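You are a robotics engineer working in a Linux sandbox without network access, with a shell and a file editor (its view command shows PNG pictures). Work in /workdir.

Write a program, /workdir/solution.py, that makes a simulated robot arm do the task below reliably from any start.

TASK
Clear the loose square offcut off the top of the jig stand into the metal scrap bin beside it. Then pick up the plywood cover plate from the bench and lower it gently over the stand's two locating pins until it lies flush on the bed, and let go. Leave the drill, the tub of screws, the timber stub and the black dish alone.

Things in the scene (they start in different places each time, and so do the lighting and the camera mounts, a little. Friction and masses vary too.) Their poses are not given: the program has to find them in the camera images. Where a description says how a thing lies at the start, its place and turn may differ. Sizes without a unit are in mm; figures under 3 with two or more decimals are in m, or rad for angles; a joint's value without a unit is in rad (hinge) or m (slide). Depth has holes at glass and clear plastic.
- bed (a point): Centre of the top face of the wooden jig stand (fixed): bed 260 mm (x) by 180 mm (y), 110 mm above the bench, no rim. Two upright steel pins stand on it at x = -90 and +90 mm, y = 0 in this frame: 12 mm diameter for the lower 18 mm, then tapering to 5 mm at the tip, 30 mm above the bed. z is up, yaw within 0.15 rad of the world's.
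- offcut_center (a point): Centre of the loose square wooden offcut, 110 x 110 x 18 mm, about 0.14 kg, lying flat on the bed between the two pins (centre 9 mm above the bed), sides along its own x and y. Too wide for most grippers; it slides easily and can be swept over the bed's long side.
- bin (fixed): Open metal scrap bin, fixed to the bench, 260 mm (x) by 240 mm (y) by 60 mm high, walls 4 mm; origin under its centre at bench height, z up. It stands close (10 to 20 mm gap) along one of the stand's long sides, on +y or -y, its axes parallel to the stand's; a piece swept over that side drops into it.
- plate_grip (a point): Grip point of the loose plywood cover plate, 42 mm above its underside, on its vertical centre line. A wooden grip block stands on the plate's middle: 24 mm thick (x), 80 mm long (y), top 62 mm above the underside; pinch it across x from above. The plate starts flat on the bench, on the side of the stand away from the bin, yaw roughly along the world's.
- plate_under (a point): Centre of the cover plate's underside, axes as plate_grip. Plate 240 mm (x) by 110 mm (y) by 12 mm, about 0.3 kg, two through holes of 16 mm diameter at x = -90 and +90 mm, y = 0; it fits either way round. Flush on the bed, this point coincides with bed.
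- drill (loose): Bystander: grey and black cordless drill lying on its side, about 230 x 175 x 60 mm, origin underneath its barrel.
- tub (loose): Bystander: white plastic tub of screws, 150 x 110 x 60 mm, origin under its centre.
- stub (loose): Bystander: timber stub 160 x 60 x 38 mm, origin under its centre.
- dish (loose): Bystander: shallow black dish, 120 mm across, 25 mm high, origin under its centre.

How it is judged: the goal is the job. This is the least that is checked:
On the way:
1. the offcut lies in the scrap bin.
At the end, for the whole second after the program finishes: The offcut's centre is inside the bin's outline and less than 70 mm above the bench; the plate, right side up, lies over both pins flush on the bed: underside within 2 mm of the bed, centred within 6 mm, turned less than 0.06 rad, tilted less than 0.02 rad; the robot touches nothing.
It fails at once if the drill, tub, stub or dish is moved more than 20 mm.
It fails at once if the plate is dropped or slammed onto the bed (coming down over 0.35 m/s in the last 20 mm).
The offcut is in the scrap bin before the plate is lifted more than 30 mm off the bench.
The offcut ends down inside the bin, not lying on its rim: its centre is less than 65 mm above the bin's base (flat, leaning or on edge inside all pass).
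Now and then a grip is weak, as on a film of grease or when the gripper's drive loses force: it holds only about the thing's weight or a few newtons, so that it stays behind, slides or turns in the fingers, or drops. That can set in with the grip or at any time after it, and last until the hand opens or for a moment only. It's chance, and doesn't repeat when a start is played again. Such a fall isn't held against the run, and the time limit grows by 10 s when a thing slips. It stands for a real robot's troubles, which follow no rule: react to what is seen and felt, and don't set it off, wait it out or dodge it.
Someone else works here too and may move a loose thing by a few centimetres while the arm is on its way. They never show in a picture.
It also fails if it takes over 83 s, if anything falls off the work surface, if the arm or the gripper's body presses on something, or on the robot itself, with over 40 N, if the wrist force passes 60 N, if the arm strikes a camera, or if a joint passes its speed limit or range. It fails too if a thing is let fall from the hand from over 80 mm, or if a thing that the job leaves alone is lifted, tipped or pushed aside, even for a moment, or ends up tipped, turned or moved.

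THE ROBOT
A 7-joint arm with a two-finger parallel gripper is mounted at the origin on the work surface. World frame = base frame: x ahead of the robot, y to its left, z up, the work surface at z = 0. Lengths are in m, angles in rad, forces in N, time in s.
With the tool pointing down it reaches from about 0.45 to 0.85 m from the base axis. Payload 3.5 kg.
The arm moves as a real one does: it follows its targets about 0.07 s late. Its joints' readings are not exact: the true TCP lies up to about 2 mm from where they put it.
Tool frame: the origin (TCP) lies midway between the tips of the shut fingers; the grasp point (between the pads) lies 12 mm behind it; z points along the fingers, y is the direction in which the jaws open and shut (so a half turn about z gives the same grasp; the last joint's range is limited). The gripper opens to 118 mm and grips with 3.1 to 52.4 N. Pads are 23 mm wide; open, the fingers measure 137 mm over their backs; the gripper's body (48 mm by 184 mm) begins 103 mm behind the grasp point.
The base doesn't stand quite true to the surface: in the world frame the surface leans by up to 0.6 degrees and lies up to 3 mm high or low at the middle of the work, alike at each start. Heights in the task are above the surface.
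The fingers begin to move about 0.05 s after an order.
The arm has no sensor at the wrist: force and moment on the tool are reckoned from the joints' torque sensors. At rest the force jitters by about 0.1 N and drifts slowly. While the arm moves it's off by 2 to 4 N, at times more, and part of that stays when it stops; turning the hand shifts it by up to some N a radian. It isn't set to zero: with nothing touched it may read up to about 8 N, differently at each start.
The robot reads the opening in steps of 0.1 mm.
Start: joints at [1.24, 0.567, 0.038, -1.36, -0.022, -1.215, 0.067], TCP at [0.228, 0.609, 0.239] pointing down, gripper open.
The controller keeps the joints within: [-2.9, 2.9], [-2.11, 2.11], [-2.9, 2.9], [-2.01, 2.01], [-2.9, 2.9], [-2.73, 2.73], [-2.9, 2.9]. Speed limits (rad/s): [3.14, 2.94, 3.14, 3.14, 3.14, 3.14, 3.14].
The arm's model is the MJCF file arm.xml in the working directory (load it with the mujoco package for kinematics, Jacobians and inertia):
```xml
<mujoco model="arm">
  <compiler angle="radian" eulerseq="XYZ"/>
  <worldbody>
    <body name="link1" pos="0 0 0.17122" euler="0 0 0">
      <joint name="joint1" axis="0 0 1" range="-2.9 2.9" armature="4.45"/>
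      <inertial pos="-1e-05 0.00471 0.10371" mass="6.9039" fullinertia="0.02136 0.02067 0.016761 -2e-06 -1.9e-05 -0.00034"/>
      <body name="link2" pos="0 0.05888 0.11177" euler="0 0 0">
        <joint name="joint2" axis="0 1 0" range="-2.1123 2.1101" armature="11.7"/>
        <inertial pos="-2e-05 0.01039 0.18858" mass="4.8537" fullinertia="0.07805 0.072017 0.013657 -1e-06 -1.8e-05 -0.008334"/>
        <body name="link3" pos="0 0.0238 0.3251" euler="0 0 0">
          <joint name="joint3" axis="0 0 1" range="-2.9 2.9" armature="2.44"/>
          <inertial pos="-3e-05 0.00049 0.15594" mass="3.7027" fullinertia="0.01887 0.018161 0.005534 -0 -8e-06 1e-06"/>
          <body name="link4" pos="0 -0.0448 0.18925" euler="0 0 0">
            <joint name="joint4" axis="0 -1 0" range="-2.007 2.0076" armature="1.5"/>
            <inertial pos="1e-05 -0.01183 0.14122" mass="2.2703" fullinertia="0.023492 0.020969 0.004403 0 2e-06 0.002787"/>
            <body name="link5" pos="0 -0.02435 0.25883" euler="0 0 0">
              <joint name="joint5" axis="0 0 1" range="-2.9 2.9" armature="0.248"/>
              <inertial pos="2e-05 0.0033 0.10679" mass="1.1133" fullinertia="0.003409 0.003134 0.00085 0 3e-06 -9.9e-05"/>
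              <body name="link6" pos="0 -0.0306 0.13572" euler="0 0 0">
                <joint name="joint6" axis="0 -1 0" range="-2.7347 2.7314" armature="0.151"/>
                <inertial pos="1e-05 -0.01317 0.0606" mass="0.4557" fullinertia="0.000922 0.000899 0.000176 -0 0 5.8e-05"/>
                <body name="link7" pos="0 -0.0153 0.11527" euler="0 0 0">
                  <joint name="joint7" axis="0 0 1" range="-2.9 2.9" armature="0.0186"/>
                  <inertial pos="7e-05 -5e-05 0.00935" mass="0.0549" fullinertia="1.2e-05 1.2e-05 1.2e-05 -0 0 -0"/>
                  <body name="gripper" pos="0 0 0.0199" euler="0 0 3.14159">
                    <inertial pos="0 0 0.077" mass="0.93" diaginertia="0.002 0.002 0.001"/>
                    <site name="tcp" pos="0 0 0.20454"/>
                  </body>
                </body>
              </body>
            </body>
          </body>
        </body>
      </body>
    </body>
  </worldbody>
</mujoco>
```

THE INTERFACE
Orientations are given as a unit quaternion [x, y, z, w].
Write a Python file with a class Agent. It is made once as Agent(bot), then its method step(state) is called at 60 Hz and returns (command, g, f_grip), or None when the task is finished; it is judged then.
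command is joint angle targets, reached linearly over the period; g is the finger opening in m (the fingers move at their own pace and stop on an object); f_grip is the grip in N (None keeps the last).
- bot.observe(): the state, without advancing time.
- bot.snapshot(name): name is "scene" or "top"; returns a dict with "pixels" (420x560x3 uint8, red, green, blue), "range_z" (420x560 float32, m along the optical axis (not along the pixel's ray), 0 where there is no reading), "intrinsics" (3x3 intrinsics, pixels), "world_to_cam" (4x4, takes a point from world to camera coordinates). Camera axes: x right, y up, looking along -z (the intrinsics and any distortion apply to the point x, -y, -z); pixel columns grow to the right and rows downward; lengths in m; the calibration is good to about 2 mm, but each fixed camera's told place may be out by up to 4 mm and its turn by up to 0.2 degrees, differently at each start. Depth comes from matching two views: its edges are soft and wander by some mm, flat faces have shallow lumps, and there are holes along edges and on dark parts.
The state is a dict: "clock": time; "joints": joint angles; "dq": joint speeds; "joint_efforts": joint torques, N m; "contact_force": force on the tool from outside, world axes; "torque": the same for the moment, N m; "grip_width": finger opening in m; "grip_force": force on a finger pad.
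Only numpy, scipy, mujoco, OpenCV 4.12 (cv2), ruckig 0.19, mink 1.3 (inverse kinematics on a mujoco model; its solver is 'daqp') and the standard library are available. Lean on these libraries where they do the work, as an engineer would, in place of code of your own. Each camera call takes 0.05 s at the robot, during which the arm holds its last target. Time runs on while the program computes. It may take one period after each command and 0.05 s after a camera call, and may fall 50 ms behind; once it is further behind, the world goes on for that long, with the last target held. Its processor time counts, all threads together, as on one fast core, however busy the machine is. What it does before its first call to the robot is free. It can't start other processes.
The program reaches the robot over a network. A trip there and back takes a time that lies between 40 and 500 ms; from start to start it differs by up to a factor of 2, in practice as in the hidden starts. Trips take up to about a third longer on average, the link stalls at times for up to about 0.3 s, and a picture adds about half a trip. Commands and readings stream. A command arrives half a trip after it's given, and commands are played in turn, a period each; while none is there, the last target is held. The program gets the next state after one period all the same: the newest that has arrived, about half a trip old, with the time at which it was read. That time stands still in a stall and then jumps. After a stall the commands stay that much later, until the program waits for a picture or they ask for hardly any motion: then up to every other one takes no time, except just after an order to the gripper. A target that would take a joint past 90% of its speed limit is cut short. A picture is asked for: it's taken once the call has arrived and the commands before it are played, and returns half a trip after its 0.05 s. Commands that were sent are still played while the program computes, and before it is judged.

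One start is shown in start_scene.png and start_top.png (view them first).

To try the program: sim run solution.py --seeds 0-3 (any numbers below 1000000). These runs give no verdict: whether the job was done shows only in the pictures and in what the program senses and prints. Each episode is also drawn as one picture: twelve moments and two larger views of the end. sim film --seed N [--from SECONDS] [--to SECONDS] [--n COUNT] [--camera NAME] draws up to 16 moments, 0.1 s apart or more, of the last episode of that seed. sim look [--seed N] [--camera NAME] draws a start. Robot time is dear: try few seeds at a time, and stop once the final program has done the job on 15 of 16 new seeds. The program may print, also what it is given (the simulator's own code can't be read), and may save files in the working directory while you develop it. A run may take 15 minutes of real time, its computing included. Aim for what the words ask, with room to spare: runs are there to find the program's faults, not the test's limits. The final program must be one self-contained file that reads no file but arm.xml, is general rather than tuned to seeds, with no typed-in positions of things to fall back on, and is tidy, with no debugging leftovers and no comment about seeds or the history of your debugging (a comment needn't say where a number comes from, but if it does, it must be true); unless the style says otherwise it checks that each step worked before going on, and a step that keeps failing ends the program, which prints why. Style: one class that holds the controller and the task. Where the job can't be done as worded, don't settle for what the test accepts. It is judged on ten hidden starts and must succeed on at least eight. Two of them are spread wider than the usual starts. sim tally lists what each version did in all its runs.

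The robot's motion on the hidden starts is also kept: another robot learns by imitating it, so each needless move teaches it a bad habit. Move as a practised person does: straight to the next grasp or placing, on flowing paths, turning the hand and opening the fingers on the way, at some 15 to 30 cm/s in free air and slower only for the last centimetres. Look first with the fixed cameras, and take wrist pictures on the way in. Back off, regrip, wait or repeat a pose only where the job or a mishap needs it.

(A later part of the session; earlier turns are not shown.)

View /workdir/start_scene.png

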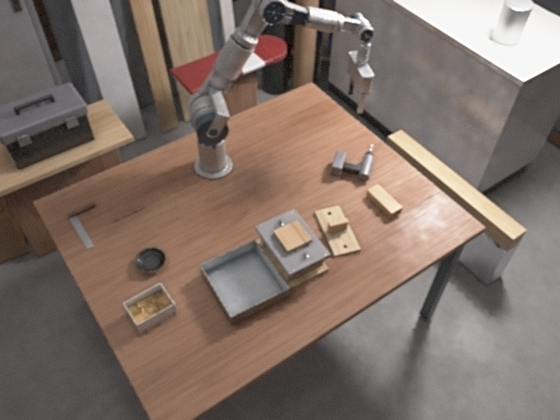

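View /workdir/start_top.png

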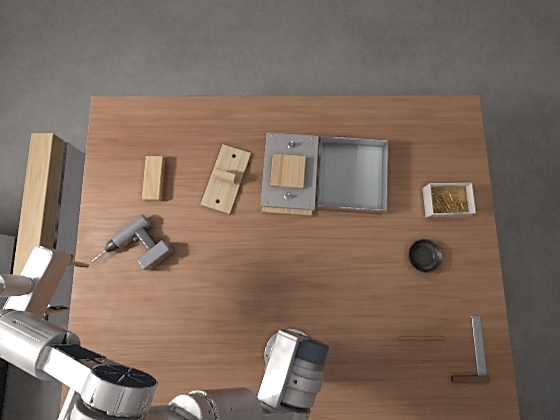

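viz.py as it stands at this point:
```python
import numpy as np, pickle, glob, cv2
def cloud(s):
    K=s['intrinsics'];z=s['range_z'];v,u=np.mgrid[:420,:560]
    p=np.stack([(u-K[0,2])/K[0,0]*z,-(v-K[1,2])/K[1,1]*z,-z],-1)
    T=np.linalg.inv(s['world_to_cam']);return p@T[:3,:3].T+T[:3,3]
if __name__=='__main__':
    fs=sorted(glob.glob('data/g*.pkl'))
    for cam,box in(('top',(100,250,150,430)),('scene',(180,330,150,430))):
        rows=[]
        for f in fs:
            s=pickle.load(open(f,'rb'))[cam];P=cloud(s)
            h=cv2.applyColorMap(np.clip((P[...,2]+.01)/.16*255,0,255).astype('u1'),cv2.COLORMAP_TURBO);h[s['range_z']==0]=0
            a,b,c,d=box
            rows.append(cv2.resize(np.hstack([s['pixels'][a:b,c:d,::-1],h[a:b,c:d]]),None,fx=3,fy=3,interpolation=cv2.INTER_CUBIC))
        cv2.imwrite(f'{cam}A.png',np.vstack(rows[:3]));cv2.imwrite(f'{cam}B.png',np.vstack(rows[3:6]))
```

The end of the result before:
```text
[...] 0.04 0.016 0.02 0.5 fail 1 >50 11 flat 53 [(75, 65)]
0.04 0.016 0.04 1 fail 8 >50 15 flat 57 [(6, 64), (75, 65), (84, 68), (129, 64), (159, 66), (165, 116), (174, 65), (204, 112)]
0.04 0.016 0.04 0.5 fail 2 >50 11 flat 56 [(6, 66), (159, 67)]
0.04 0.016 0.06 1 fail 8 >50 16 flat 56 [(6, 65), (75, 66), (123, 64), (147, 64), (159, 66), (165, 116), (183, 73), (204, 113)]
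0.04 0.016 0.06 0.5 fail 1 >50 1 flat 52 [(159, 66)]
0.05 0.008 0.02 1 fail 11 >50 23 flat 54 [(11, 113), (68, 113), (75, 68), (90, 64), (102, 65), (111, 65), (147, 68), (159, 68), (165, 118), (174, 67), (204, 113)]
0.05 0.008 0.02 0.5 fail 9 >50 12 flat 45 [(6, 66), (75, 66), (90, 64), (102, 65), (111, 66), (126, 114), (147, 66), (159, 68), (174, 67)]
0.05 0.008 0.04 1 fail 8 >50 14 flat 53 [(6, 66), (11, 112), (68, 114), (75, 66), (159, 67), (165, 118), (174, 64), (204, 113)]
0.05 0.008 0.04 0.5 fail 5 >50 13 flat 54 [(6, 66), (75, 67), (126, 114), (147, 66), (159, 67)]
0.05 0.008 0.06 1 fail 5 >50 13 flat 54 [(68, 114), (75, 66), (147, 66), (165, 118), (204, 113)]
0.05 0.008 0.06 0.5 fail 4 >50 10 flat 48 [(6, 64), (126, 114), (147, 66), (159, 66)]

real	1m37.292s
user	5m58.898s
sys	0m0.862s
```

```bash
cd /workdir; cat > solution.py <<'E'
"""Sweep the offcut off the jig stand into the bin, then seat the cover plate on the pins.

Everything is planned in the stand frame: origin on the bench under the bed's centre, x along
the pins, z up. Each camera is tied to that frame by its own sight of the bench and the bed, so
its calibration error drops out of the plate's place relative to the pins.
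Poses are 4x4 matrices. The hand frame sits at the TCP, x along the jaws' travel, z up the fingers.
"""
import cv2
import mink
import mujoco
import numpy as np
from numpy.linalg import inv, norm
from scipy.optimize import least_squares
from scipy.spatial.transform import Rotation

DT = 1 / 60
HAND_TO_TOOL = np.array([[0, 1, 0, 0], [1, 0, 0, 0], [0, 0, -1, 0], [0, 0, 0, 1.0]])

BED_SIZE, BED_Z = np.array([0.260, 0.180]), 0.110
PIN_X, PIN_HEIGHT = 0.090, 0.030
OFFCUT_SIZE, OFFCUT_THICK = np.array([0.110, 0.110]), 0.018
BIN_SIZE, BIN_Z, BIN_GAP = np.array([0.260, 0.240]), 0.060, 0.015
PLATE_SIZE, PLATE_THICK = np.array([0.240, 0.110]), 0.012
BLOCK_SIZE, BLOCK_Z = np.array([0.024, 0.080]), 0.062
PAD_WIDTH = 0.023

FAST, NEAR, INSERT, CREEP = 0.28, 0.10, 0.035, 0.006    # m/s
TURN_RATE = 1.2                                         # rad/s
GRIP = 20.0                                             # N; the plate slides before the wrist is overloaded
SWEEP_OPENING, PICK_OPENING, RELEASE_OPENING = 0.040, 0.085, 0.060
GRASP_Z = 0.027                                         # fingertips above the plate's underside
LOOK_Z = BLOCK_Z + 0.020                                # the same, for the last look before a grasp
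CLEAR_Z = BED_Z + PIN_HEIGHT + 0.028                    # fingertips or plate pass over the pins
TOUCH, BUMP = 6.0, 20.0                                 # N
TRIES = 4

# Uncertainty of a pose going into a fit: x, y, z, roll, pitch, yaw.
LYING_FLAT = np.array([0.02, 0.02, 1e-4, 1e-4, 1e-4, 0.2])
HELD_FIRMLY = np.array([0.005, 0.005, 3e-4, 0.003, 0.002, 0.02])
SLIPPED = np.array([0.002, 0.02, 0.02, 0.3, 0.003, 0.01])
FALLEN = np.array([0.02, 0.02, 0.01, 0.2, 0.2, 0.2])


# ---------------------------------------------------------------- geometry

def pose(x=0.0, y=0.0, z=0.0, roll=0.0, pitch=0.0, yaw=0.0):
    T = np.eye(4)
    T[:3, :3] = Rotation.from_euler("xyz", [roll, pitch, yaw]).as_matrix()
    T[:3, 3] = x, y, z
    return T


def coords(T):
    return np.r_[T[:3, 3], Rotation.from_matrix(T[:3, :3]).as_euler("xyz")]


def apply(T, points):
    return points @ T[:3, :3].T + T[:3, 3]


def tilt(T):
    return np.arccos(np.clip(T[2, 2], -1, 1))


def at_height(T, z):
    return pose(z=z - T[2, 3]) @ T


def within(points, size):
    return (np.abs(points[..., :2]) < size / 2).all(-1)


def smooth_path(start, legs, blend):
    """Hand coordinates, one row a period, along (pose, speed) legs; corners round off over `blend` s."""
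    knots, times = [coords(start)], [0.0]
    for target, speed in legs:
        knots.append(coords(target))
        change = knots[-1] - knots[-2]
        times.append(times[-1] + max(norm(change[:3]) / speed, norm(change[3:]) / TURN_RATE, 1e-6))
    window = np.hanning(round(blend / DT) + 2)[1:-1]
    clock = np.arange(2 - len(window), np.ceil(times[-1] / DT) + len(window)) * DT
    return np.column_stack([np.convolve(np.interp(clock, times, k), window / window.sum(), "valid")
                            for k in np.transpose(knots)])


# ---------------------------------------------------------------- vision
# A view is a dict: image, depth, K, to_camera, and points (one per pixel, NaN where there is no depth).

def make_view(shot, frame):
    """The picture `shot`, with its points in `frame` (a pose in the world as that camera has it)."""
    depth = cv2.medianBlur(shot["range_z"], 3)
    depth[depth == 0] = np.nan
    K, to_camera = shot["intrinsics"], np.diag([1, -1, -1, 1]) @ shot["world_to_cam"] @ frame
    rows, cols = np.indices(depth.shape)
    local = np.dstack([(cols - K[0, 2]) / K[0, 0] * depth, (rows - K[1, 2]) / K[1, 1] * depth, depth])
    return dict(image=shot["pixels"].astype(np.float32), depth=depth, K=K, to_camera=to_camera,
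                points=apply(inv(to_camera), local.reshape(-1, 3)))


def project(view, points):
    seen = apply(view["to_camera"], points) @ view["K"].T
    return seen[..., :2] / seen[..., 2:]


def sample(image, pixels):
    return cv2.remap(image, pixels.astype(np.float32), None, cv2.INTER_LINEAR, borderMode=cv2.BORDER_REPLICATE)


def hidden(view, points):
    """Which of a 2-D array of points have something well in front of them."""
    return sample(view["depth"], project(view, points)) < apply(view["to_camera"], points)[..., 2] - 0.025


def fit_plane(points, guess, tolerances):
    """A frame on the plane through those points that lie near the x-y plane of `guess`."""
    for tolerance in tolerances:
        local = apply(inv(guess), points)
        local = local[np.abs(local[:, 2]) < tolerance]
        a, b, c = np.linalg.lstsq(np.c_[local[:, :2], np.ones(len(local))], local[:, 2], rcond=None)[0]
        guess = guess @ pose(z=c, roll=np.arctan(b), pitch=-np.arctan(a))
    return guess


def best_rectangle(points, layers, yaws, cell=0.004):
    """The flat pose at which concentric rectangles, given as (size, weight per point), gather most weight."""
    best, best_score = np.eye(4), 0.0
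    for yaw in yaws if len(points) else ():
        turned = apply(pose(yaw=-yaw), points)[:, :2]
        corner = turned.min(0)
        index = np.rint((turned - corner) / cell).astype(int)
        cols, rows = index.max(0) + 1
        score = np.zeros((rows, cols), np.float32)
        for size, weights in layers:
            grid = np.bincount(index[:, 1] * cols + index[:, 0], weights, rows * cols).reshape(rows, cols)
            score += cv2.boxFilter(grid, -1, tuple(int(n) | 1 for n in size / cell), normalize=False,
                                   borderType=cv2.BORDER_CONSTANT)
        _, peak, _, place = cv2.minMaxLoc(cv2.blur(score, (3, 3)))
        if peak > best_score:
            best, best_score = pose(yaw=yaw) @ pose(*(corner + cell * np.array(place))), peak
    return best


def find_edges(view, face, size, far_only, reach):
    """Image edges near a rectangle's outline: outline points, their pixels, and the edge normals."""
    eye = apply(inv(face), inv(view["to_camera"])[:3, 3])
    spots, outward = [], []
    for axis in (0, 1):
        along = np.arange(0.008 - size[1 - axis] / 2, size[1 - axis] / 2 - 0.006, 0.006)
        for sign in (-1, 1):
            if not far_only or sign * eye[axis] < size[axis] / 2 + 0.1 * eye[2]:
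                spots.append(np.outer(along, np.eye(3)[1 - axis]) + sign * size[axis] / 2 * np.eye(3)[axis])
                outward.append(np.tile(sign * np.eye(3)[axis], (len(along), 1)))
    spots, outward = np.vstack(spots), np.vstack(outward)
    pixels = project(view, apply(face, spots))
    tangent = project(view, apply(face, spots + 0.001 * np.cross(outward, [0, 0, 1]))) - pixels
    tangent /= norm(tangent, axis=1, keepdims=True)
    normal = tangent[:, ::-1] * [1, -1]
    steps = np.arange(-reach - 0.5, reach + 0.55, 0.1)
    lines = pixels[:, None] + steps[:, None] * normal[:, None]
    profile = sum(sample(view["image"], lines + side * tangent[:, None]) for side in (-1, 0, 1)) / 3
    slope = norm(profile[:, 10:] - profile[:, :-10], axis=2)
    peak = slope.argmax(1)
    across = spots[:, None] + np.array([-0.008, 0, 0.008])[:, None] * outward[:, None]
    good = (slope.max(1) > 8) & (peak > 0) & (peak < slope.shape[1] - 1) & ~hidden(view, apply(face, across)).any(1)
    return spots[good], (pixels + steps[peak + 5, None] * normal)[good], normal[good]


def find_holes(view, face):
    """The plate's holes that show as dark spots: their places on its top face, and their pixels."""
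    steps = np.arange(-0.016, 0.0165, 0.001)
    patch = np.dstack([*np.meshgrid(steps, steps), np.zeros((len(steps), len(steps)))])
    radius = norm(patch, axis=2)
    spots, pixels = [], []
    for hole in np.array([[-PIN_X, 0, 0], [PIN_X, 0, 0]]):
        points = apply(face, hole + patch)
        grey = sample(view["image"], project(view, points)).mean(2)
        wood, darkest = np.median(grey[radius > 0.014]), grey[radius < 0.010].min()
        if darkest < 0.7 * wood and not hidden(view, points).any():
            weights = np.maximum((wood + darkest) / 2 - grey, 0) * (radius < 0.016)
            spots.append(hole)
            pixels.append(project(view, np.average(points, axis=(0, 1), weights=np.dstack([weights] * 3))))
    return np.reshape(spots, (-1, 3)), np.reshape(pixels, (-1, 2))


def fit_face(view, guess, size, spread, is_plate=False):
    """Refine the pose of a rectangular top face on the picture's edges; the plate's on holes and depth too.

    The plate's near edges are left out: they blur into its sides, which have the same colour.
    """
    nearby = view["points"][within(apply(inv(guess), view["points"]), size + 0.04)]
    offset = np.zeros(6)
    for reach in (3.0, 2.0, 1.2):
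        face = guess @ pose(*offset)
        spots, pixels, normals = find_edges(view, face, size, is_plate, reach)
        holes, hole_pixels, surface = np.empty((0, 3)), np.empty((0, 2)), nearby[:0]
        if is_plate:
            holes, hole_pixels = find_holes(view, face)
            local = apply(inv(face), nearby)
            surface = nearby[within(local, size - 0.02) & (np.abs(local[:, 0]) > 0.03) & (np.abs(local[:, 2]) < 0.015)]

        def misfit(trial):
            T = guess @ pose(*trial)
            return np.concatenate([
                ((project(view, apply(T, spots)) - pixels) * normals).sum(1) / 0.6,
                (project(view, apply(T, holes)) - hole_pixels).ravel() / 0.15,
                (surface - T[:3, 3]) @ T[:3, 2] / (0.001 * np.sqrt(len(surface) + 1)),
                trial / spread])

        offset = least_squares(misfit, offset, x_scale=spread, loss="soft_l1", max_nfev=8).x
    return guess @ pose(*offset)


def fit_plate(view, guess, spread):
    return fit_face(view, guess @ pose(z=PLATE_THICK), PLATE_SIZE, spread, True) @ pose(z=-PLATE_THICK)


def plate_is_at(view, plate):
    """Whether depth shows the plate's top face and its grip block where this pose puts them."""
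    def shows(size, z):
        x, y = np.meshgrid(*(np.linspace(-s / 2, s / 2, 15) for s in size))
        points = apply(plate, np.dstack([x, y, np.full_like(x, z)]))
        error = sample(view["depth"], project(view, points)) - apply(view["to_camera"], points)[..., 2]
        return np.mean(np.abs(error) < 0.009), np.mean(error > 0.012)

    face_seen, face_missing = shows(PLATE_SIZE - 0.016, PLATE_THICK)
    _, block_missing = shows(BLOCK_SIZE - 0.016, BLOCK_Z + 0.0)
    return face_seen > 0.3 and face_missing < 0.15 and block_missing < 0.5


def match_plate(points, support, yaws):
    """Rough pose of the plate among `points`, if its underside is in the x-y plane of `support`."""
    local = apply(inv(support), points)
    local = local[(local[:, 2] > -0.2) & (local[:, 2] < BLOCK_Z + 0.012)]
    z = local[:, 2]
    face = np.clip(2 * z / PLATE_THICK - 1, -1, 1) * (z < PLATE_THICK + 0.012)
    block = np.where(z > BLOCK_Z - 0.018, 3.0, 0.0)
    return support @ best_rectangle(local, [(PLATE_SIZE, face), (BLOCK_SIZE, block)], yaws)


def find_stand(shot):
    """The stand frame in the world, as this picture has it."""
    points = make_view(shot, np.eye(4))["points"]
    points = points[(points[:, 0] > 0.3) & (points[:, 0] < 1.0) & (np.abs(points[:, 1]) < 0.5)]
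    bench = fit_plane(points[::3], np.eye(4), (0.02, 0.008, 0.005))
    points = apply(inv(bench), points)
    points = points[np.abs(points[:, 2] - BED_Z - 0.008) < 0.018]
    rough = best_rectangle(points, [(BED_SIZE, np.ones(len(points)))], np.arange(-0.4, 0.41, 0.025))
    if within(apply(inv(rough), points), BED_SIZE).sum() < 1000:
        raise RuntimeError("the stand is not in sight")
    bed = fit_face(make_view(shot, bench), at_height(rough, BED_Z), BED_SIZE, LYING_FLAT)
    x, y, _, _, _, yaw = coords(bed)
    return bench @ pose(x, y, yaw=yaw)


def find_bin(view):
    """The bin's pose: the place along either long side of the stand that best fits its walls."""
    points = view["points"][np.abs(view["points"][:, 2] - 0.75 * BIN_Z) < 0.4 * BIN_Z]

    def wall_points(place):
        local = points - place[:3, 3]
        return np.sum(within(local, BIN_SIZE + 0.010) & ~within(local, BIN_SIZE - 0.020))

    y = (BED_SIZE[1] + BIN_SIZE[1]) / 2 + BIN_GAP
    points = points[within(points, np.array([0.6, 0.8]))]
    place = max((pose(x, side * y) for side in (-1, 1) for x in np.arange(-0.12, 0.121, 0.005)), key=wall_points)
    if wall_points(place) < 200:
        raise RuntimeError("the bin is not in sight")
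    return place


def find_offcut(view):
    """The offcut's pose on the bed, or None if it isn't there."""
    points = view["points"]
    points = points[within(points, BED_SIZE + [0, 0.1]) & (np.abs(points[:, 2] - BED_Z - OFFCUT_THICK) < 0.008)]
    rough = best_rectangle(points, [(OFFCUT_SIZE, np.ones(len(points)))], np.arange(-np.pi / 4, np.pi / 4, 0.04))
    if within(apply(inv(rough), points), OFFCUT_SIZE).sum() < 350:
        return None
    return rough


def find_flat_plate(view, near, radius, yaws):
    """The plate's pose if it lies level at the height of `near` and within `radius` of it, or None."""
    points = view["points"][norm(view["points"][:, :2] - near[:2, 3], axis=1) < radius + PLATE_SIZE[0] / 2]
    plate = fit_plate(view, match_plate(points, pose(z=near[2, 3]), yaws), LYING_FLAT)
    return plate if plate_is_at(view, plate) else None
E
cat > t1.py <<'E'
from solution import *
import pickle,glob,time
np.set_printoptions(precision=1,suppress=True,linewidth=200)
ims=[]
def draw(v,T,size,im,col):
    c=np.array([[1,1,0],[1,-1,0],[-1,-1,0],[-1,1,0]])*np.r_[size/2,0]
    cv2.polylines(im,[np.rint(((project(v,apply(T,c))+.5)*3-.5)*16).astype('i4')],True,col,1,cv2.LINE_AA,4)
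for f in sorted(glob.glob('data/g*.pkl')):
    D=pickle.load(open(f,'rb'));print(f)
    for c in['top','top2','scene','scene2']:
        t=time.process_time();S=find_stand(D[c]);v=make_view(D[c],S);t1=time.process_time()
        if c=='top': b=find_bin(v);side=np.sign(b[1,3])
        o=find_offcut(v);t2=time.process_time()
        p=find_flat_plate(v,pose(y=-side*.24),.14,np.arange(-1,1,.07));t3=time.process_time()
        print(c.ljust(7),coords(S)*1e3,'bin',b[:2,3]*1e3,'off',coords(o)[[0,1,5]]*1e3,'plate',None if p is None else coords(p)[[0,1,5]]*1e3,np.array([t1-t,t2-t1,t3-t2])*1e3)
E
OMP_NUM_THREADS=1 python t1.py
```

```text
data/g0_906.pkl
top     [ 559.2   71.8    3.4    3.7   -2.  -119.2] bin [ -10. -225.] off [  4.7  -1.9 174.6] plate [   5.3  227.1 -247.1] [153.9  38.1 106.1]
top2    [ 559.3   71.8    3.5    4.    -2.2 -119.9] bin [ -10. -225.] off [  3.2  -3.6 134.6] plate [   5.   227.  -246.6] [126.   21.7  96.4]
scene   [ 553.    75.8    3.6    4.4    0.4 -126.6] bin [ -10. -225.] off [  5.6  -4.5 134.6] plate [   2.2  228.1 -243.1] [89.  15.8 79. ]
scene2  [ 553.1   75.5    4.3    4.8    4.5 -122.5] bin [ -10. -225.] off [  3.9  -3.2 174.6] plate [   3.6  227.8 -245.3] [96.7 16.5 79.5]
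data/g1_904.pkl
top     [582.   29.8   5.4  -0.7  -1.6  33.3] bin [  15. -225.] off [ 0.5 14.1 14.6] plate [-14.2 223.9  -1.7] [93.7 35.8 99. ]
top2    [582.1  29.8   5.4  -0.8  -2.1  33.7] bin [  15. -225.] off [ 1.6 15.7 54.6] plate [-14.2 224.   -2.2] [ 96.1  19.5 106.8]
scene   [584.2  29.2   1.9   1.3  -1.6  26.4] bin [  15. -225.] off [-1.1 13.3 94.6] plate [-16.9 224.7   9.8] [97.9 17.9 82.5]
scene2  [583.8  29.2   1.2  -0.   -2.1  28. ] bin [  15. -225.] off [ 0.4 13.2 14.6] plate [-16.6 225.2   9.5] [85.6 18.  79.9]
data/g2_901.pkl
top     [ 574.8  -61.2    3.7    1.5   -1.2 -149.2] bin [   5. -225.] off [  -0.9   -3.5 -425.4] plate [  11.5  228.8 -346.5] [ 93.4  37.6 101.8]
top2    [ 574.7  -61.2    3.6    1.5   -0.9 -149.6] bin [   5. -225.] off [  -2.1   -5.1 -465.4] plate [  11.5  228.8 -345.6] [91.6 19.7 99.5]
scene   [ 576.9  -60.3    8.9    5.2   -0.1 -146.4] bin [   5. -225.] off [   5.4  -10.4 -505.4] plate [  11.5  229.1 -348.1] [99.2 16.8 83.7]
scene2  [ 577.2  -60.5    9.2    5.5    1.4 -144.5] bin [   5. -225.] off [   1.    -6.1 -465.4] plate None [87.  16.8 85.9]
data/g3_903.pkl
top     [557.7  30.9  -4.7   5.1  -4.  136.7] bin [   5. -225.] off [-11.5  13.4  14.6] plate [ -7.5 224.9  24.8] [102.4  39.3 104.4]
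top2    [557.7  30.8  -4.8   5.1  -3.7 137. ] bin [   5. -225.] off [-11.6  13.6  14.6] plate [ -7.4 225.   25.1] [ 91.3  19.7 105.1]
scene   [563.2  27.9  -3.8   3.9   0.1 139.8] bin [   5. -225.] off [-9.5  7.2 14.6] plate [ -8.2 226.1  18.6] [101.1  17.1  80.6]
scene2  [563.6  28.   -3.8   3.4   0.3 143. ] bin [   5. -225.] off [-13.5   9.8  54.6] plate [ -8.  226.2  16.7] [89.3 17.3 81.8]
data/g4_1638.pkl
top     [ 618.1   -4.    -3.2    3.9   -2.2 -127.8] bin [  25. -225.] off [ 4.2 25.3 94.6] plate [  3.5 223.9 -14.9] [86.9 34.6 85.6]
top2    [ 618.1   -4.    -3.2    4.    -2.1 -127.3] bin [  25. -225.] off [  6.8  25.2 214.6] plate [  3.6 223.9 -15. ] [83.1 17.4 71.8]
scene   [ 614.5   -7.3    9.1    0.5    4.1 -126. ] bin [  25. -225.] off [ 9.1 22.3 94.6] plate [  4.  224.7 -13.3] [71.6 18.3 75.5]
scene2  [ 614.3   -7.1    8.4   -1.3    3.9 -127.9] bin [  25. -225.] off [  3.5  22.7 134.6] plate [  3.3 225.1 -10.7] [81.7 17.6 85.7]
data/g5_1639.pkl
top     [524.  -59.1   2.4   3.4  -1.  -65.2] bin [-15. 225.] off [  9.   21.3 -25.4] plate [ -28.  -219.9 -187. ] [113.5  34.4 104.4]
top2    [523.9 -59.    2.4   3.9  -1.2 -65.3] bin [-15. 225.] off [ 10.4  19.6 -65.4] plate [ -27.9 -220.  -186.4] [94.6 21.5 99.4]
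scene   [523.8 -66.3   4.4   2.8   4.7 -59.7] bin [-15. 225.] off [  9.6  18.8 -25.4] plate [ -27.2 -219.1 -184.7] [100.2  19.1  91.7]
scene2  [524.1 -66.3   4.4   3.3   3.2 -60.4] bin [-15. 225.] off [  8.9  14.7 -25.4] plate [ -27.3 -219.1 -183.6] [ 90.   19.7 114.6]
```

```bash
cd /workdir; python - <<'E'
s=open('solution.py').read()
s=s.replace("        return None\n    return rough\n","        return None\n    return fit_face(view, at_height(rough, BED_Z + OFFCUT_THICK), OFFCUT_SIZE, LYING_FLAT)\n")
s=s.replace("BLOCK_Z + 0.0)","BLOCK_Z)")
s=s.replace("np.mean(np.abs(error) < 0.009), np.mean(error > 0.012)","np.mean(np.abs(error) < 0.010), np.mean(error > 0.012), np.mean(error > 0.035)")
s=s.replace("face_seen, face_missing = shows","face_seen, face_missing, _ = shows").replace("_, block_missing = shows","_, _, block_missing = shows").replace("face_missing < 0.15","face_missing < 0.25")
s+='''

def find_fallen_plate(view, first_view):
    """The plate's pose, however it is tilted, among whatever has appeared since the first view; or None."""
    fresh = view["points"][(first_view["depth"] - view["depth"]).ravel() > 0.006]
    fresh = fresh[within(fresh, np.array([0.7, 0.9])) & (fresh[:, 2] < CLEAR_Z + BLOCK_Z)]
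    random = np.random.default_rng(0)
    for _ in range(3):
        if len(fresh) < 300:
            break
        a, b, c = fresh[random.integers(len(fresh), size=(3, 300))]
        normals = np.cross(b - a, c - a)
        normals /= np.copysign(norm(normals, axis=1) + 1e-12, normals[:, 2])[:, None]
        on_plane = np.abs(fresh @ normals.T - (a * normals).sum(1)) < 0.004
        best = on_plane.sum(0).argmax()
        nx, ny, nz = normals[best]
        centre = np.median(fresh[on_plane[:, best]], axis=0)
        face = fit_plane(fresh, pose(*centre, roll=-np.arcsin(ny), pitch=np.arctan2(nx, nz)), (0.004, 0.004))
        nearby = view["points"][norm(view["points"] - centre, axis=1) < 0.2]
        rough = match_plate(nearby, face @ pose(z=-PLATE_THICK), np.arange(-np.pi / 2, np.pi / 2, 0.07))
        plate = fit_plate(view, rough, FALLEN)
        if plate_is_at(view, plate):
            return plate
        fresh = fresh[~on_plane[:, best]]
    return None


def offcut_in_bin(view, first_view, bin_pose):
    """Heights of the offcut's points that show inside the bin's outline."""
    points = view["points"][(first_view["depth"] - view["depth"]).ravel() > 0.013]
    points = apply(inv(bin_pose), points)
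    return points[within(points, BIN_SIZE + [-0.012, 0.012]) & (points[:, 2] > 0.012) & (points[:, 2] < 0.18)]


# ---------------------------------------------------------------- controller and task

class Agent:
    """The task is a generator that yields once per control period."""

    def __init__(self, bot):
        self.bot = bot
        model = mujoco.MjModel.from_xml_path("arm.xml")
        self.command, self.measured = mink.Configuration(model), mink.Configuration(model)
        self.reach = mink.FrameTask("tcp", "site", position_cost=1.0, orientation_cost=0.5)
        self.posture = mink.PostureTask(model, cost=[0, 0, 0.002, 0, 0.002, 0, 0])
        self.posture.set_target(np.zeros(model.nq))
        self.limits = [mink.ConfigurationLimit(model, gain=0.1, min_distance_from_limits=0.04),
                       mink.VelocityLimit(model, {model.joint(j).name: 2.4 for j in range(model.njnt)})]
        self.state = self.opening = None
        self.frames, self.first_views = {}, {}          # per camera
        self.stand = self.bin = None
        self.script = self.job()

    def step(self, state):
        self.state = state
        try:
            next(self.script)
        except StopIteration:
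            return None
        except RuntimeError as error:
            print(f"Stopped: {error}.")
            return None
        return self.command.q, self.opening, GRIP

    # ---- arm

    def hand_of(self, configuration):
        return inv(self.stand) @ configuration.get_transform_frame_to_world("tcp", "site").as_matrix() @ HAND_TO_TOOL

    def hand(self):
        """Where the hand is, by the joints' readings."""
        self.measured.update(self.state["joints"])
        return self.hand_of(self.measured)

    def aim(self):
        """Where the hand was last sent."""
        return self.hand_of(self.command)

    def steer(self, hand):
        self.reach.set_target(mink.SE3.from_matrix(self.stand @ hand @ HAND_TO_TOOL))
        velocity = mink.solve_ik(self.command, [self.reach, self.posture], DT, "daqp", damping=1e-4, limits=self.limits)
        self.command.integrate_inplace(velocity, DT)

    def move(self, legs, blend=0.35, stop=lambda: False):
        """Follow (pose, speed) legs in one flowing motion. Brakes and returns False once `stop()` holds."""
        path = smooth_path(self.aim(), legs, blend)
        for i, row in enumerate(path):
            self.steer(pose(*row))
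            yield
            if stop():
                pace = row - path[max(i - 1, 0)]
                for share in np.linspace(1, 0, 3 + int(norm(pace[:3]) / DT / 0.03))[1:]:
                    row = row + share * pace
                    self.steer(pose(*row))
                    yield
                return False
        return True

    def hold(self, seconds, until=lambda: False):
        for _ in range(round(seconds / DT)):
            if until():
                return
            yield

    def force_over(self, limit):
        """A test for the force on the hand having changed by over `limit` from now."""
        rest = self.state["contact_force"].copy()
        return lambda: norm(self.state["contact_force"] - rest) > limit

    def holds_block(self):
        return abs(self.state["grip_width"] - BLOCK_SIZE[0]) < 0.005

    def look(self, camera):
        yield from self.hold(0.07)
        view = make_view(self.bot.snapshot(camera), self.frames[camera])
        self.state = self.bot.observe()
        return view

    # ---- task

    def job(self):
        offcut, plate = self.survey()
        plate = yield from self.clear_offcut(offcut, plate)
        for _ in range(TRIES):
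            held = yield from self.pick(plate)
            if held is not None:
                yield from self.place(held)
            plate = yield from self.let_go_and_look()
            if self.seated(plate):
                print("Done: the offcut is in the bin and the plate lies on the bed, over its pins.")
                return
            print("The plate is not seated: picking it up again.")
            plate = yield from self.return_to(plate)
        raise RuntimeError(f"the plate was not seated in {TRIES} tries")

    def survey(self):
        """Tie both cameras to the stand and find the bin, the offcut and the plate."""
        self.command.update(self.state["joints"])
        self.opening = self.state["grip_width"]
        for camera in ("top", "scene"):
            shot = self.bot.snapshot(camera)
            self.frames[camera] = find_stand(shot)
            self.first_views[camera] = make_view(shot, self.frames[camera])
        # The nearer camera counts for more. The bench's height is known better than either can see it.
        x, y, z, roll, pitch, yaw = 0.7 * coords(self.frames["top"]) + 0.3 * coords(self.frames["scene"])
        self.stand = pose(x, y, 0.3 * z, roll, pitch, yaw)
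        view = self.first_views["top"]
        self.bin = find_bin(view)
        offcut = find_offcut(view)
        plate = find_flat_plate(view, pose(y=-self.bin[1, 3]), 0.15, np.arange(-1.1, 1.1, 0.08))
        if offcut is None or plate is None:
            raise RuntimeError(f"the {'offcut' if offcut is None else 'plate'} is not in sight")
        return offcut, plate

    def clear_offcut(self, offcut, plate):
        """Sweep until the offcut is seen to be down in the bin. Ends over the plate; returns the plate's pose."""
        side = np.sign(self.bin[1, 3])
        self.opening = SWEEP_OPENING
        stroke = self.sweep_stroke(offcut)
        for _ in range(TRIES):
            start, end = stroke[0][0], stroke[-1][0]
            back_over_bed = pose(0.3 * plate[0, 3], -side * 0.11, CLEAR_Z - 0.015, yaw=0.6 * coords(plate)[5])
            yield from self.move([(pose(y=-side * 0.015) @ at_height(start, CLEAR_Z), FAST), *stroke,
                                  (pose(y=-side * 0.02) @ at_height(end, CLEAR_Z - 0.015), FAST),
                                  (back_over_bed, FAST, ), (plate @ pose(z=LOOK_Z), FAST)], stop=self.opener(side))
            view = yield from self.look("scene")
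            stroke = yield from self.further_stroke(view)
            if stroke is None:
                return (yield from self.plate_under_hand(view, plate))
            print("The offcut is not down in the bin: sweeping again.")
            self.opening = SWEEP_OPENING
            yield from self.move([(at_height(self.aim(), CLEAR_Z), FAST)])
        raise RuntimeError(f"the offcut was not cleared in {TRIES} sweeps")
'''
open('solution.py','w').write(s)
E
OMP_NUM_THREADS=1 python t1.py | cut -c60-160
```

```text

10. -225.] off [  3.5  -3.8 179.2] plate [   5.3  227.1 -247.1] [140.7  74.5  97.6]
10. -225.] off [  3.3  -3.8 180.8] plate [   5.   227.  -246.6] [103.7  46.5  98.6]
10. -225.] off [  3.   -4.5 191.6] plate [   2.2  228.1 -243.1] [91.6 54.6 83.6]
10. -225.] off [  2.9  -4.5 189.1] plate [   3.6  227.8 -245.3] [98.7 48.5 84.6]

25.] off [ 0.5 15.1 64.5] plate [-14.2 223.9  -1.7] [98.4 66.7 99.9]
25.] off [ 0.3 15.1 64. ] plate [-14.2 224.   -2.2] [91.1 48.4 96.3]
25.] off [ 0.4 14.3 68.7] plate [-16.9 224.7   9.8] [80.8 47.9 77.5]
25.] off [ 0.4 14.5 65.6] plate [-16.6 225.2   9.5] [88.2 52.8 84.5]

 5. -225.] off [  -3.6   -4.4 -433.4] plate [  11.5  228.8 -346.5] [97.2 71.9 99.7]
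 5. -225.] off [  -3.6   -4.4 -433.5] plate [  11.5  228.8 -345.6] [ 95.5  57.9 103.1]
 5. -225.] off [  -1.7   -4.5 -426.2] plate [  11.5  229.1 -348.1] [95.6 53.  83.3]
 5. -225.] off [  -2.2   -4.1 -434.8] plate [  12.1  229.1 -349.7] [88.3 49.2 81.7]

25.] off [-10.7  14.2  44.5] plate [ -7.5 224.9  24.8] [107.1  73.1 108.7]
25.] off [-10.7  14.3  44.8] plate [ -7.4 225.   25.1] [ 96.   49.3 100.8]
25.] off [-10.6  14.4  51.7] plate [ -8.2 226.1  18.6] [102.8  61.1  82.2]
25.] off [-10.9  14.5  50.1] plate [ -8.  226.2  16.7] [ 88.5  50.5 107.3]

25. -225.] off [  4.7  24.7 191.4] plate [  3.5 223.9 -14.9] [ 95.6  77.2 104.4]
25. -225.] off [  4.8  24.6 188.6] plate [  3.6 223.9 -15. ] [ 94.3  56.7 101.1]
25. -225.] off [  6.1  24.7 190.8] plate [  4.  224.7 -13.3] [90.3 52.8 80.5]
25. -225.] off [  5.7  24.5 189.2] plate [  3.3 225.1 -10.7] [95.6 47.3 89. ]

.] off [  8.7  19.7 -42.9] plate [ -28.  -219.9 -187. ] [106.7  65.9 100. ]
.] off [  8.7  19.7 -44.9] plate [ -27.9 -220.  -186.4] [ 95.4  47.  101.7]
.] off [ 11.2  20.4 -51.6] plate [ -27.2 -219.1 -184.7] [96.9 54.2 96.1]
.] off [ 11.2  20.3 -57.3] plate [ -27.3 -219.1 -183.6] [92.2 54.6 89.7]
```

```bash
cd /workdir; python - <<'E'
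s=open('solution.py').read()
a=s.index("def offcut_in_bin");b=s.index("# ---------------------------------------------------------------- controller")
s=s[:a]+'''def find_held_plate(view, expected):
    """The pose of the plate in the fingers, even if it has slid or swung there; or None."""
    top = expected @ pose(z=PLATE_THICK)
    local = apply(inv(top), view["points"])
    local = local[within(local, PLATE_SIZE - 0.02) & (np.abs(local[:, 0]) > 0.035) & (np.abs(local[:, 2] + 0.01) < 0.035)]
    if len(local) < 150:
        return None
    _, _, sag, roll, _, _ = coords(fit_plane(local, pose(z=np.median(local[:, 2])), (0.03, 0.015, 0.01)))
    if abs(sag) < 0.004 and abs(roll) < 0.1:
        plate = fit_plate(view, expected, HELD_FIRMLY)
    else:
        plate = fit_plate(view, expected @ pose(y=(GRASP_Z + 0.012) * np.sin(roll), z=sag, roll=roll), SLIPPED)
    return plate if plate_is_at(view, plate) else None


def plate_is_seated(view):
    """Whether the plate covers the pins' places, with both its ends down on the bed."""
    points = view["points"][within(view["points"], PLATE_SIZE - 0.02) & (view["points"][:, 2] < CLEAR_Z)]
    ends = [points[side * points[:, 0] > 0.04, 2] for side in (-1, 1)]
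    return (all(len(z) > 30 and abs(np.median(z) - BED_Z - PLATE_THICK) < 0.006 for z in ends)
            and plate_is_at(view, pose(z=BED_Z)))


def find_scrap(view, first_view, bin_pose):
    """Points of whatever has come to lie in or over the bin since the first view."""
    nearer = (first_view["depth"] - view["depth"] > 0.011).astype(np.uint8)
    points = view["points"][cv2.morphologyEx(nearer, cv2.MORPH_OPEN, np.ones((3, 3))).ravel() > 0]
    inside = within(points - bin_pose[:3, 3], BIN_SIZE + [0, 2 * BIN_GAP])
    return points[inside & (points[:, 2] > 0.012) & (points[:, 2] < 0.19)]


def lies_in_bin(scrap):
    """Whether these points are the offcut lying flat, leaning or on edge, but not on a corner or on the rim."""
    if len(scrap) < 60:
        return False
    low, high = np.percentile(scrap[:, 2], [5, 98])
    return high < OFFCUT_SIZE[0] + 0.012 and not (low > BIN_Z and high < BIN_Z + 0.03)


'''+s[b:]
s=s[:s.index("    # ---- task")]+'''    # ---- task

    def job(self):
        offcut, plate = self.survey()
        view = yield from self.clear_offcut(offcut, plate)
        for _ in range(TRIES):
            plate = yield from self.locate_plate(view, plate)
            if plate is None:
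                break
            held = yield from self.pick(plate)
            if held is not None:
                held = yield from self.carry(held)
            if held is not None:
                yield from self.lower(held)
            yield from self.let_go()
            view = yield from self.look("scene")
            if plate_is_seated(view):
                break
            print("The plate is not on its seat: fetching it again.")
        else:
            raise RuntimeError(f"the plate was not seated in {TRIES} tries")
        print("Done: the offcut is in the bin and the plate lies on the bed, over its pins.")

    def survey(self):
        """Tie both cameras to the stand and find the bin. Returns the offcut's pose and the plate's."""
        self.command.update(self.state["joints"])
        for camera in ("top", "scene"):
            shot = self.bot.snapshot(camera)
            self.frames[camera] = find_stand(shot)
            self.first_views[camera] = make_view(shot, self.frames[camera])
        # The nearer camera counts for more. The bench is closer to z = 0 than either can measure.
        x, y, z, roll, pitch, yaw = 0.7 * coords(self.frames["top"]) + 0.3 * coords(self.frames["scene"])
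        self.stand = pose(x, y, 0.3 * z, roll, pitch, yaw)
        view = self.first_views["top"]
        self.bin = find_bin(view)
        self.side = np.sign(self.bin[1, 3])
        offcut = find_offcut(view)
        plate = find_flat_plate(view, pose(y=-self.bin[1, 3]), 0.15, np.arange(-1.1, 1.1, 0.08))
        if offcut is None or plate is None:
            raise RuntimeError(f"the {'offcut' if offcut is None else 'plate'} is not in sight")
        return offcut, plate

    def sweep_stroke(self, offcut):
        """Hand poses that push the offcut over the bin's side of the bed with both fingers.

        Going over corner first it could stay standing on that corner, so it is squared up on the way:
        the fingers meet its rear face off centre, towards the trailing corner, and turn with it.
        """
        x, y, _, _, _, yaw = coords(offcut)
        yaw = (yaw + np.pi / 4) % (np.pi / 2) - np.pi / 4
        behind = (OFFCUT_SIZE[1] + PAD_WIDTH) / 2
        length = BED_SIZE[1] / 2 - self.side * y
        exit_x = np.clip(0.4 * self.bin[0, 3], -0.012, 0.012)
        stroke = []
        for travel in np.linspace(-0.05, length + behind, 25):
            turn = yaw * (1 - ease(travel / 0.05))
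            centre = pose(x + (exit_x - x) * ease(travel / (length + 0.02)), y + self.side * travel, SWEEP_Z, yaw=turn)
            off_centre = 0.01 * np.clip(turn / 0.4, -1, 1)
            stroke.append(centre @ pose(-self.side * off_centre, -self.side * behind, yaw=-turn / 2))
        return stroke

    def topple_stroke(self, scrap):
        """Hand poses that tip the offcut on into the bin when it sticks up beside the bed."""
        x, y, _ = np.median(scrap[scrap[:, 2] > SWEEP_Z], axis=0)
        return [pose(x, self.side * 0.045, SWEEP_Z), pose(x, y + self.side * 0.06, SWEEP_Z)]

    def clear_offcut(self, offcut, plate):
        """Sweep until the offcut is seen down in the bin. Ends over the plate and returns the view from then."""
        stroke = self.sweep_stroke(offcut)
        for _ in range(TRIES):
            self.opening = SWEEP_OPENING
            here, start = self.aim(), stroke[0]
            way_in = [] if here[2, 3] > CLEAR_Z else [at_height(here, CLEAR_Z)]
            if way_in or self.side * here[1, 3] > 0:
                way_in.append(at_height(start, CLEAR_Z))
            way_out = [pose(stroke[-1][0, 3], self.side * 0.05, CLEAR_Z - 0.01),
                       pose(0.4 * plate[0, 3], -self.side * 0.11, CLEAR_Z - 0.02, yaw=0.5 * coords(plate)[5]),
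                       plate @ pose(z=LOOK_Z)]
            legs = [(hand, FAST) for hand in way_in + stroke + way_out]
            if not (yield from self.move(legs, stop=self.force_over(BUMP), arrive_open=PICK_OPENING)):
                yield from self.move([(at_height(self.aim(), CLEAR_Z), NEAR), (at_height(plate, CLEAR_Z), FAST),
                                      (way_out[-1], FAST)], arrive_open=PICK_OPENING)
            view = yield from self.look("scene")
            if lies_in_bin(find_scrap(view, self.first_views["scene"], self.bin)):
                return view
            from_above = yield from self.look("top")
            scrap = find_scrap(from_above, self.first_views["top"], self.bin)
            offcut = find_offcut(from_above)
            if offcut is not None:
                stroke = self.sweep_stroke(offcut)
            elif lies_in_bin(scrap):
                return view
            elif np.sum(scrap[:, 2] > SWEEP_Z) > 5:
                stroke = self.topple_stroke(scrap)
            else:
                raise RuntimeError("the offcut is neither on the bed nor down in the bin")
            print("The offcut is not down in the bin: sweeping again.")
        raise RuntimeError(f"the offcut was not cleared in {TRIES} sweeps")

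    def locate_plate(self, view, last_seen):
        """Where the plate is now; None if it turns out to be seated. Looks from above if it has fallen askew."""
        yaws = coords(last_seen)[5] + np.arange(-0.4, 0.41, 0.08)
        plate = find_flat_plate(view, at_height(last_seen, 0), 0.06, yaws)
        if plate is None:
            here = self.aim()
            yield from self.move([(pose(*here[:2, 3], ASIDE_Z), FAST), (pose(0, self.side * 0.32, ASIDE_Z), FAST)])
            view = yield from self.look("top")
            if plate_is_seated(view):
                return None
            plate = find_fallen_plate(view, self.first_views["top"])
        if plate is None:
            plate = find_flat_plate(view, pose(y=-self.bin[1, 3]), 0.2, np.arange(-np.pi / 2, np.pi / 2, 0.08))
        if plate is None or tilt(plate) > MAX_TILT:
            raise RuntimeError("the plate is out of sight, or lies so that its block can't be gripped from above")
        return plate if plate[0, 0] > 0 else plate @ pose(yaw=np.pi)

    def pick(self, plate):
        """Pinch the grip block. Returns the plate's pose in the hand, or None if the grasp missed."""
        self.opening = PICK_OPENING
        here, above = self.aim(), plate @ pose(z=LOOK_Z)
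        legs = [(above, FAST), (plate @ pose(z=GRASP_Z), NEAR)]
        if norm(here[:2, 3] - above[:2, 3]) > 0.08:
            legs.insert(0, (at_height(above, max(here[2, 3], above[2, 3])), FAST))
        if not (yield from self.move(legs, stop=self.force_over(BUMP))):
            return None
        self.opening = 0.0
        yield from self.hold((PICK_OPENING - BLOCK_SIZE[0]) / FINGER_SPEED)
        view = yield from self.look("scene")
        yield from self.hold(1.5, until=lambda: self.holds_block() and self.state["grip_force"] > 0.5)
        if not self.holds_block():
            return None
        # Closing has drawn the block to the middle of the jaws.
        seen = fit_plate(view, plate, LYING_FLAT)
        if not plate_is_at(view, seen):
            seen = find_flat_plate(view, plate, 0.05, [coords(plate)[5]]) if tilt(plate) < 0.01 else plate
        held = None if seen is None else inv(self.hand()) @ seen
        return held if held is not None and abs(held[1, 3]) < 0.02 else None

    def carry(self, held):
        """Bring the plate over the pins. Returns its pose in the hand, or None if it was lost."""
        for _ in range(TRIES):
            plate = self.aim() @ held
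            x, y, z, _, _, yaw = coords(plate)
            if z < 0.005 and tilt(plate) < 0.05:
                way = [at_height(plate, BED_Z + 0.025), pose(x / 2, y / 2, CLEAR_Z, yaw=yaw / 3)]
            else:
                z = max(CLEAR_Z + PLATE_SIZE[0] / 2 * np.sin(tilt(plate)), z + 0.02)
                way = [at_height(plate, z), pose(x / 2, y / 2, z, yaw=yaw / 2)]
            bumped = self.force_over(BUMP)
            legs = [(waypoint @ inv(held), CARRY) for waypoint in way + [pose(z=CLEAR_Z)]]
            if (yield from self.move(legs, 0.5, lambda: bumped() or not self.holds_block())):
                return held
            yield from self.settle()
            if not self.holds_block():
                return None
        raise RuntimeError("the plate keeps catching on something on its way to the pins")

    def lower(self, held):
        """Line the plate up on the pins by sight and set it down by feel, unless it is lost on the way."""
        for _ in range(TRIES):
            view = yield from self.look("scene")
            if not self.holds_block():
                return
            plate = find_held_plate(view, self.hand() @ held)
            if plate is not None:
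                held = inv(self.hand()) @ plate
                if (yield from self.insert(held)):
                    return
                print("The plate met something above the bed: lining it up again.")
                yield from self.move([(pose(z=CLEAR_Z - BED_Z) @ at_height(self.aim() @ held, BED_Z) @ inv(held), NEAR)])
        raise RuntimeError("the plate could not be lined up with the pins")

    def insert(self, held):
        """Slide the plate down the pins, giving way sideways. False if it is held up above the bed."""
        rest = self.state["contact_force"].copy()
        seat = pose(z=BED_Z)

        def force():
            return self.stand[:3, :3].T @ (self.state["contact_force"] - rest)

        def stop():
            return force()[2] > TOUCH or norm(force()[:2]) > 2 * TOUCH or not self.holds_block()

        for _ in range(2 * TRIES):
            height = (self.aim() @ held)[2, 3] - BED_Z
            stages = (PIN_HEIGHT + 0.008, NEAR), (0.003, INSERT), (-0.002, CREEP)
            yield from self.move([(pose(z=z) @ seat @ inv(held), speed) for z, speed in stages if z < height], 0.25, stop)
            yield from self.settle()
            if (self.hand() @ held)[2, 3] < BED_Z + 0.004 or not self.holds_block():
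                return True
            sideways = force()[:2]
            if norm(sideways) < 0.6 * force()[2]:
                return False
            give = pose(*(0.001 * sideways / max(norm(sideways), TOUCH)))
            seat = give @ seat
            yield from self.move([(give @ self.aim(), INSERT)], 0.15)
            yield from self.settle()
        return False

    def let_go(self):
        """Open the fingers and, unless they are already empty, draw them clear of the block."""
        empty = self.state["grip_width"] < BLOCK_SIZE[0] / 2
        self.opening = PICK_OPENING if empty else max(self.opening, RELEASE_OPENING)
        if not empty:
            yield from self.hold(0.2)
            yield from self.move([(self.aim() @ pose(z=LOOK_Z - GRASP_Z + 0.01), 2 * NEAR)])
'''
s=s.replace("def move(self, legs, blend=0.35, stop=lambda: False):","def move(self, legs, blend=0.35, stop=lambda: False, arrive_open=None):")
s=s.replace('''            self.steer(pose(*row))
            yield
            if stop():''','''            if arrive_open and (len(path) - i) * DT < 0.9:
                self.opening = arrive_open
            self.steer(pose(*row))
            yield
            if stop():''')
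s=s.replace('''    def force_over(''','''    def settle(self):
        """Wait until the readings show that the arm has played all it was sent."""
        yield from self.hold(1.5, until=lambda: norm(self.hand()[:3, 3] - self.aim()[:3, 3]) < 0.0005)

    def force_over(''')
s=s.replace("self.stand = self.bin = None","self.stand = self.bin = self.side = None")
s=s.replace("def smooth_path",'''def ease(u):
    u = np.clip(u, 0, 1)
    return u * u * (3 - 2 * u)


def smooth_path''')
s=s.replace("FAST, NEAR, INSERT, CREEP = 0.28, 0.10, 0.035, 0.006    # m/s","FAST, CARRY, NEAR = 0.28, 0.24, 0.11                    # m/s\nINSERT, CREEP, FINGER_SPEED = 0.035, 0.008, 0.12        # m/s")
s=s.replace("TOUCH, BUMP =","SWEEP_Z = BED_Z + OFFCUT_THICK / 2\nASIDE_Z = 0.26                                          # fingertips pass over a plate lying on the pins\nMAX_TILT = 0.7                                          # rad\nTOUCH, BUMP =")
open('solution.py','w').write(s)
E
cat > dev.py <<'E'
import numpy as np, pickle, os, time
ns={}; exec(compile(open('/workdir/solution.py').read(),'solution.py','exec'),ns)
np.set_printoptions(precision=1,suppress=True,linewidth=200)
Base=ns['Agent']; coords=ns['coords']; inv=np.linalg.inv
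FAULT=None
class Bot:
    def __init__(s,b): s.b=b; s.shots=[]
    def observe(s): return s.b.observe()
    def snapshot(s,n):
        x=s.b.snapshot(n); st=s.b.observe(); s.shots.append((n,x,st)); print(f"  [{st['clock']:.2f}] shot {n}"); return x
def show(n):
    f=ns[n]
    def g(*a,**k):
        r=f(*a,**k); print('   ',n, coords(r)*1e3 if getattr(r,'shape',0)==(4,4) else (len(r),np.percentile(r[:,2],[5,50,98])*1e3 if len(r) else 0) if hasattr(r,'shape') and r.ndim==2 else r); return r
    ns[n]=g
for n in 'find_stand find_offcut find_flat_plate find_held_plate find_fallen_plate plate_is_seated find_scrap'.split(): show(n)
class Agent(Base):
    def __init__(s,b):
        super().__init__(Bot(b)); s.log=[]; s.phase=''; s.n=0; s.fault=FAULT; s.fl=0
    def step(s,st):
        try: r=super().step(st)
        except Exception:
            import traceback; print(traceback.format_exc()); r=None
        s.n+=1
        if r is None:
            tag=int(abs(s.stand[0,3])*1e5)
            pickle.dump(dict(log=s.log,shots=s.bot.shots,frames=s.frames,stand=s.stand,bin=s.bin),open(f'/workdir/data/r{tag}.pkl','wb')); print('saved',tag,'t',st['clock'])
            return r
        s.log.append((st,r[0].copy(),r[1],s.phase))
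        if s.fault: r=s.fault(s,r)
        return r
def wrap(n):
    f=getattr(Base,n)
    def g(s,*a,**k):
        s.phase=n; s.n=0; t=s.state['clock']; r=yield from f(s,*a,**k)
        print(f"[{t:.2f}-{s.state['clock']:.2f}] {n}", coords(r)*1e3 if getattr(r,'shape',0)==(4,4) else '' if isinstance(r,dict) else r,'hand',coords(s.hand())[[0,1,2,5]]*1e3,'aimz',round(s.aim()[2,3]*1e3,1),'F',s.state['contact_force'],'w',round(s.state['grip_width']*1e3,1),round(s.state['grip_force'],1)); return r
    setattr(Agent,n,g)
for n in 'clear_offcut pick carry insert let_go'.split(): wrap(n)
E
rm -f data/r*; sim run dev.py --seeds 0-0
```

```text
seed 0: ran (17.56 s, 0.27 s of it while the program computed)
  peaks (forces smoothed over 0.04 s; joint_speed as a share of its limit): {'wrist_N': 16.96, 'joint_speed': 0.37}
  printed:
      [0.35] shot top
        find_stand [ 574.8  -61.2    3.7    1.5   -1.2 -149.2]
      [0.96] shot scene
        find_stand [ 577.3  -60.6    9.5    4.7    0.2 -145.2]
        find_offcut [  -3.6   -4.4  128.    -0.    -0.  -433.4]
        find_flat_plate [  11.6  228.7    0.     0.    -0.  -346.3]
      [6.49] shot scene
        find_scrap (711, array([16.5, 22.8, 28.9]))
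    [0.00-6.49] clear_offcut  hand [  11.3  228.    83.7 -348.3] aimz 82.0 F [ 2.8  1.8 -4.5] w 85.1 0.0
        find_flat_plate [  11.3  228.7    0.     0.    -0.  -346.7]
      [8.53] shot scene
    [6.49-8.53] pick [  2.    0.8 -26.    0.7  -0.5  -9.5] hand [  11.3  228.6   26.  -346.9] aimz 27.0 F [ 5.2  4.4 -3.3] w 23.9 20.0
    [8.53-10.55] carry [  2.    0.8 -26.    0.7  -0.5  -9.5] hand [  0.9  44.9 195.9 -29.2] aimz 194.0 F [-0.3  4.1 -6.1] w 23.9 20.0
      [11.13] shot scene
        find_held_plate [ -1.8   0.9 168.7  -0.2  -0.3  -3.7]
    [11.13-14.70] insert True hand [ -0.6  -1.2 135.3  12.8] aimz 134.1 F [-6.1  8.1 11.7] w 23.9 20.1
    [14.70-15.50] let_go None hand [ -4.8  -2.6 138.3  12.7] aimz 199.1 F [-1.6  2.2 -6.4] w 60.0 0.0
      [16.12] shot scene
        plate_is_seated True
    Done: the offcut is in the bin and the plate lies on the bed, over its pins.
    saved 57554 t 15.6083
seed 0 drawn, picture: /workdir/pics/film_7_0.png
1 run
```

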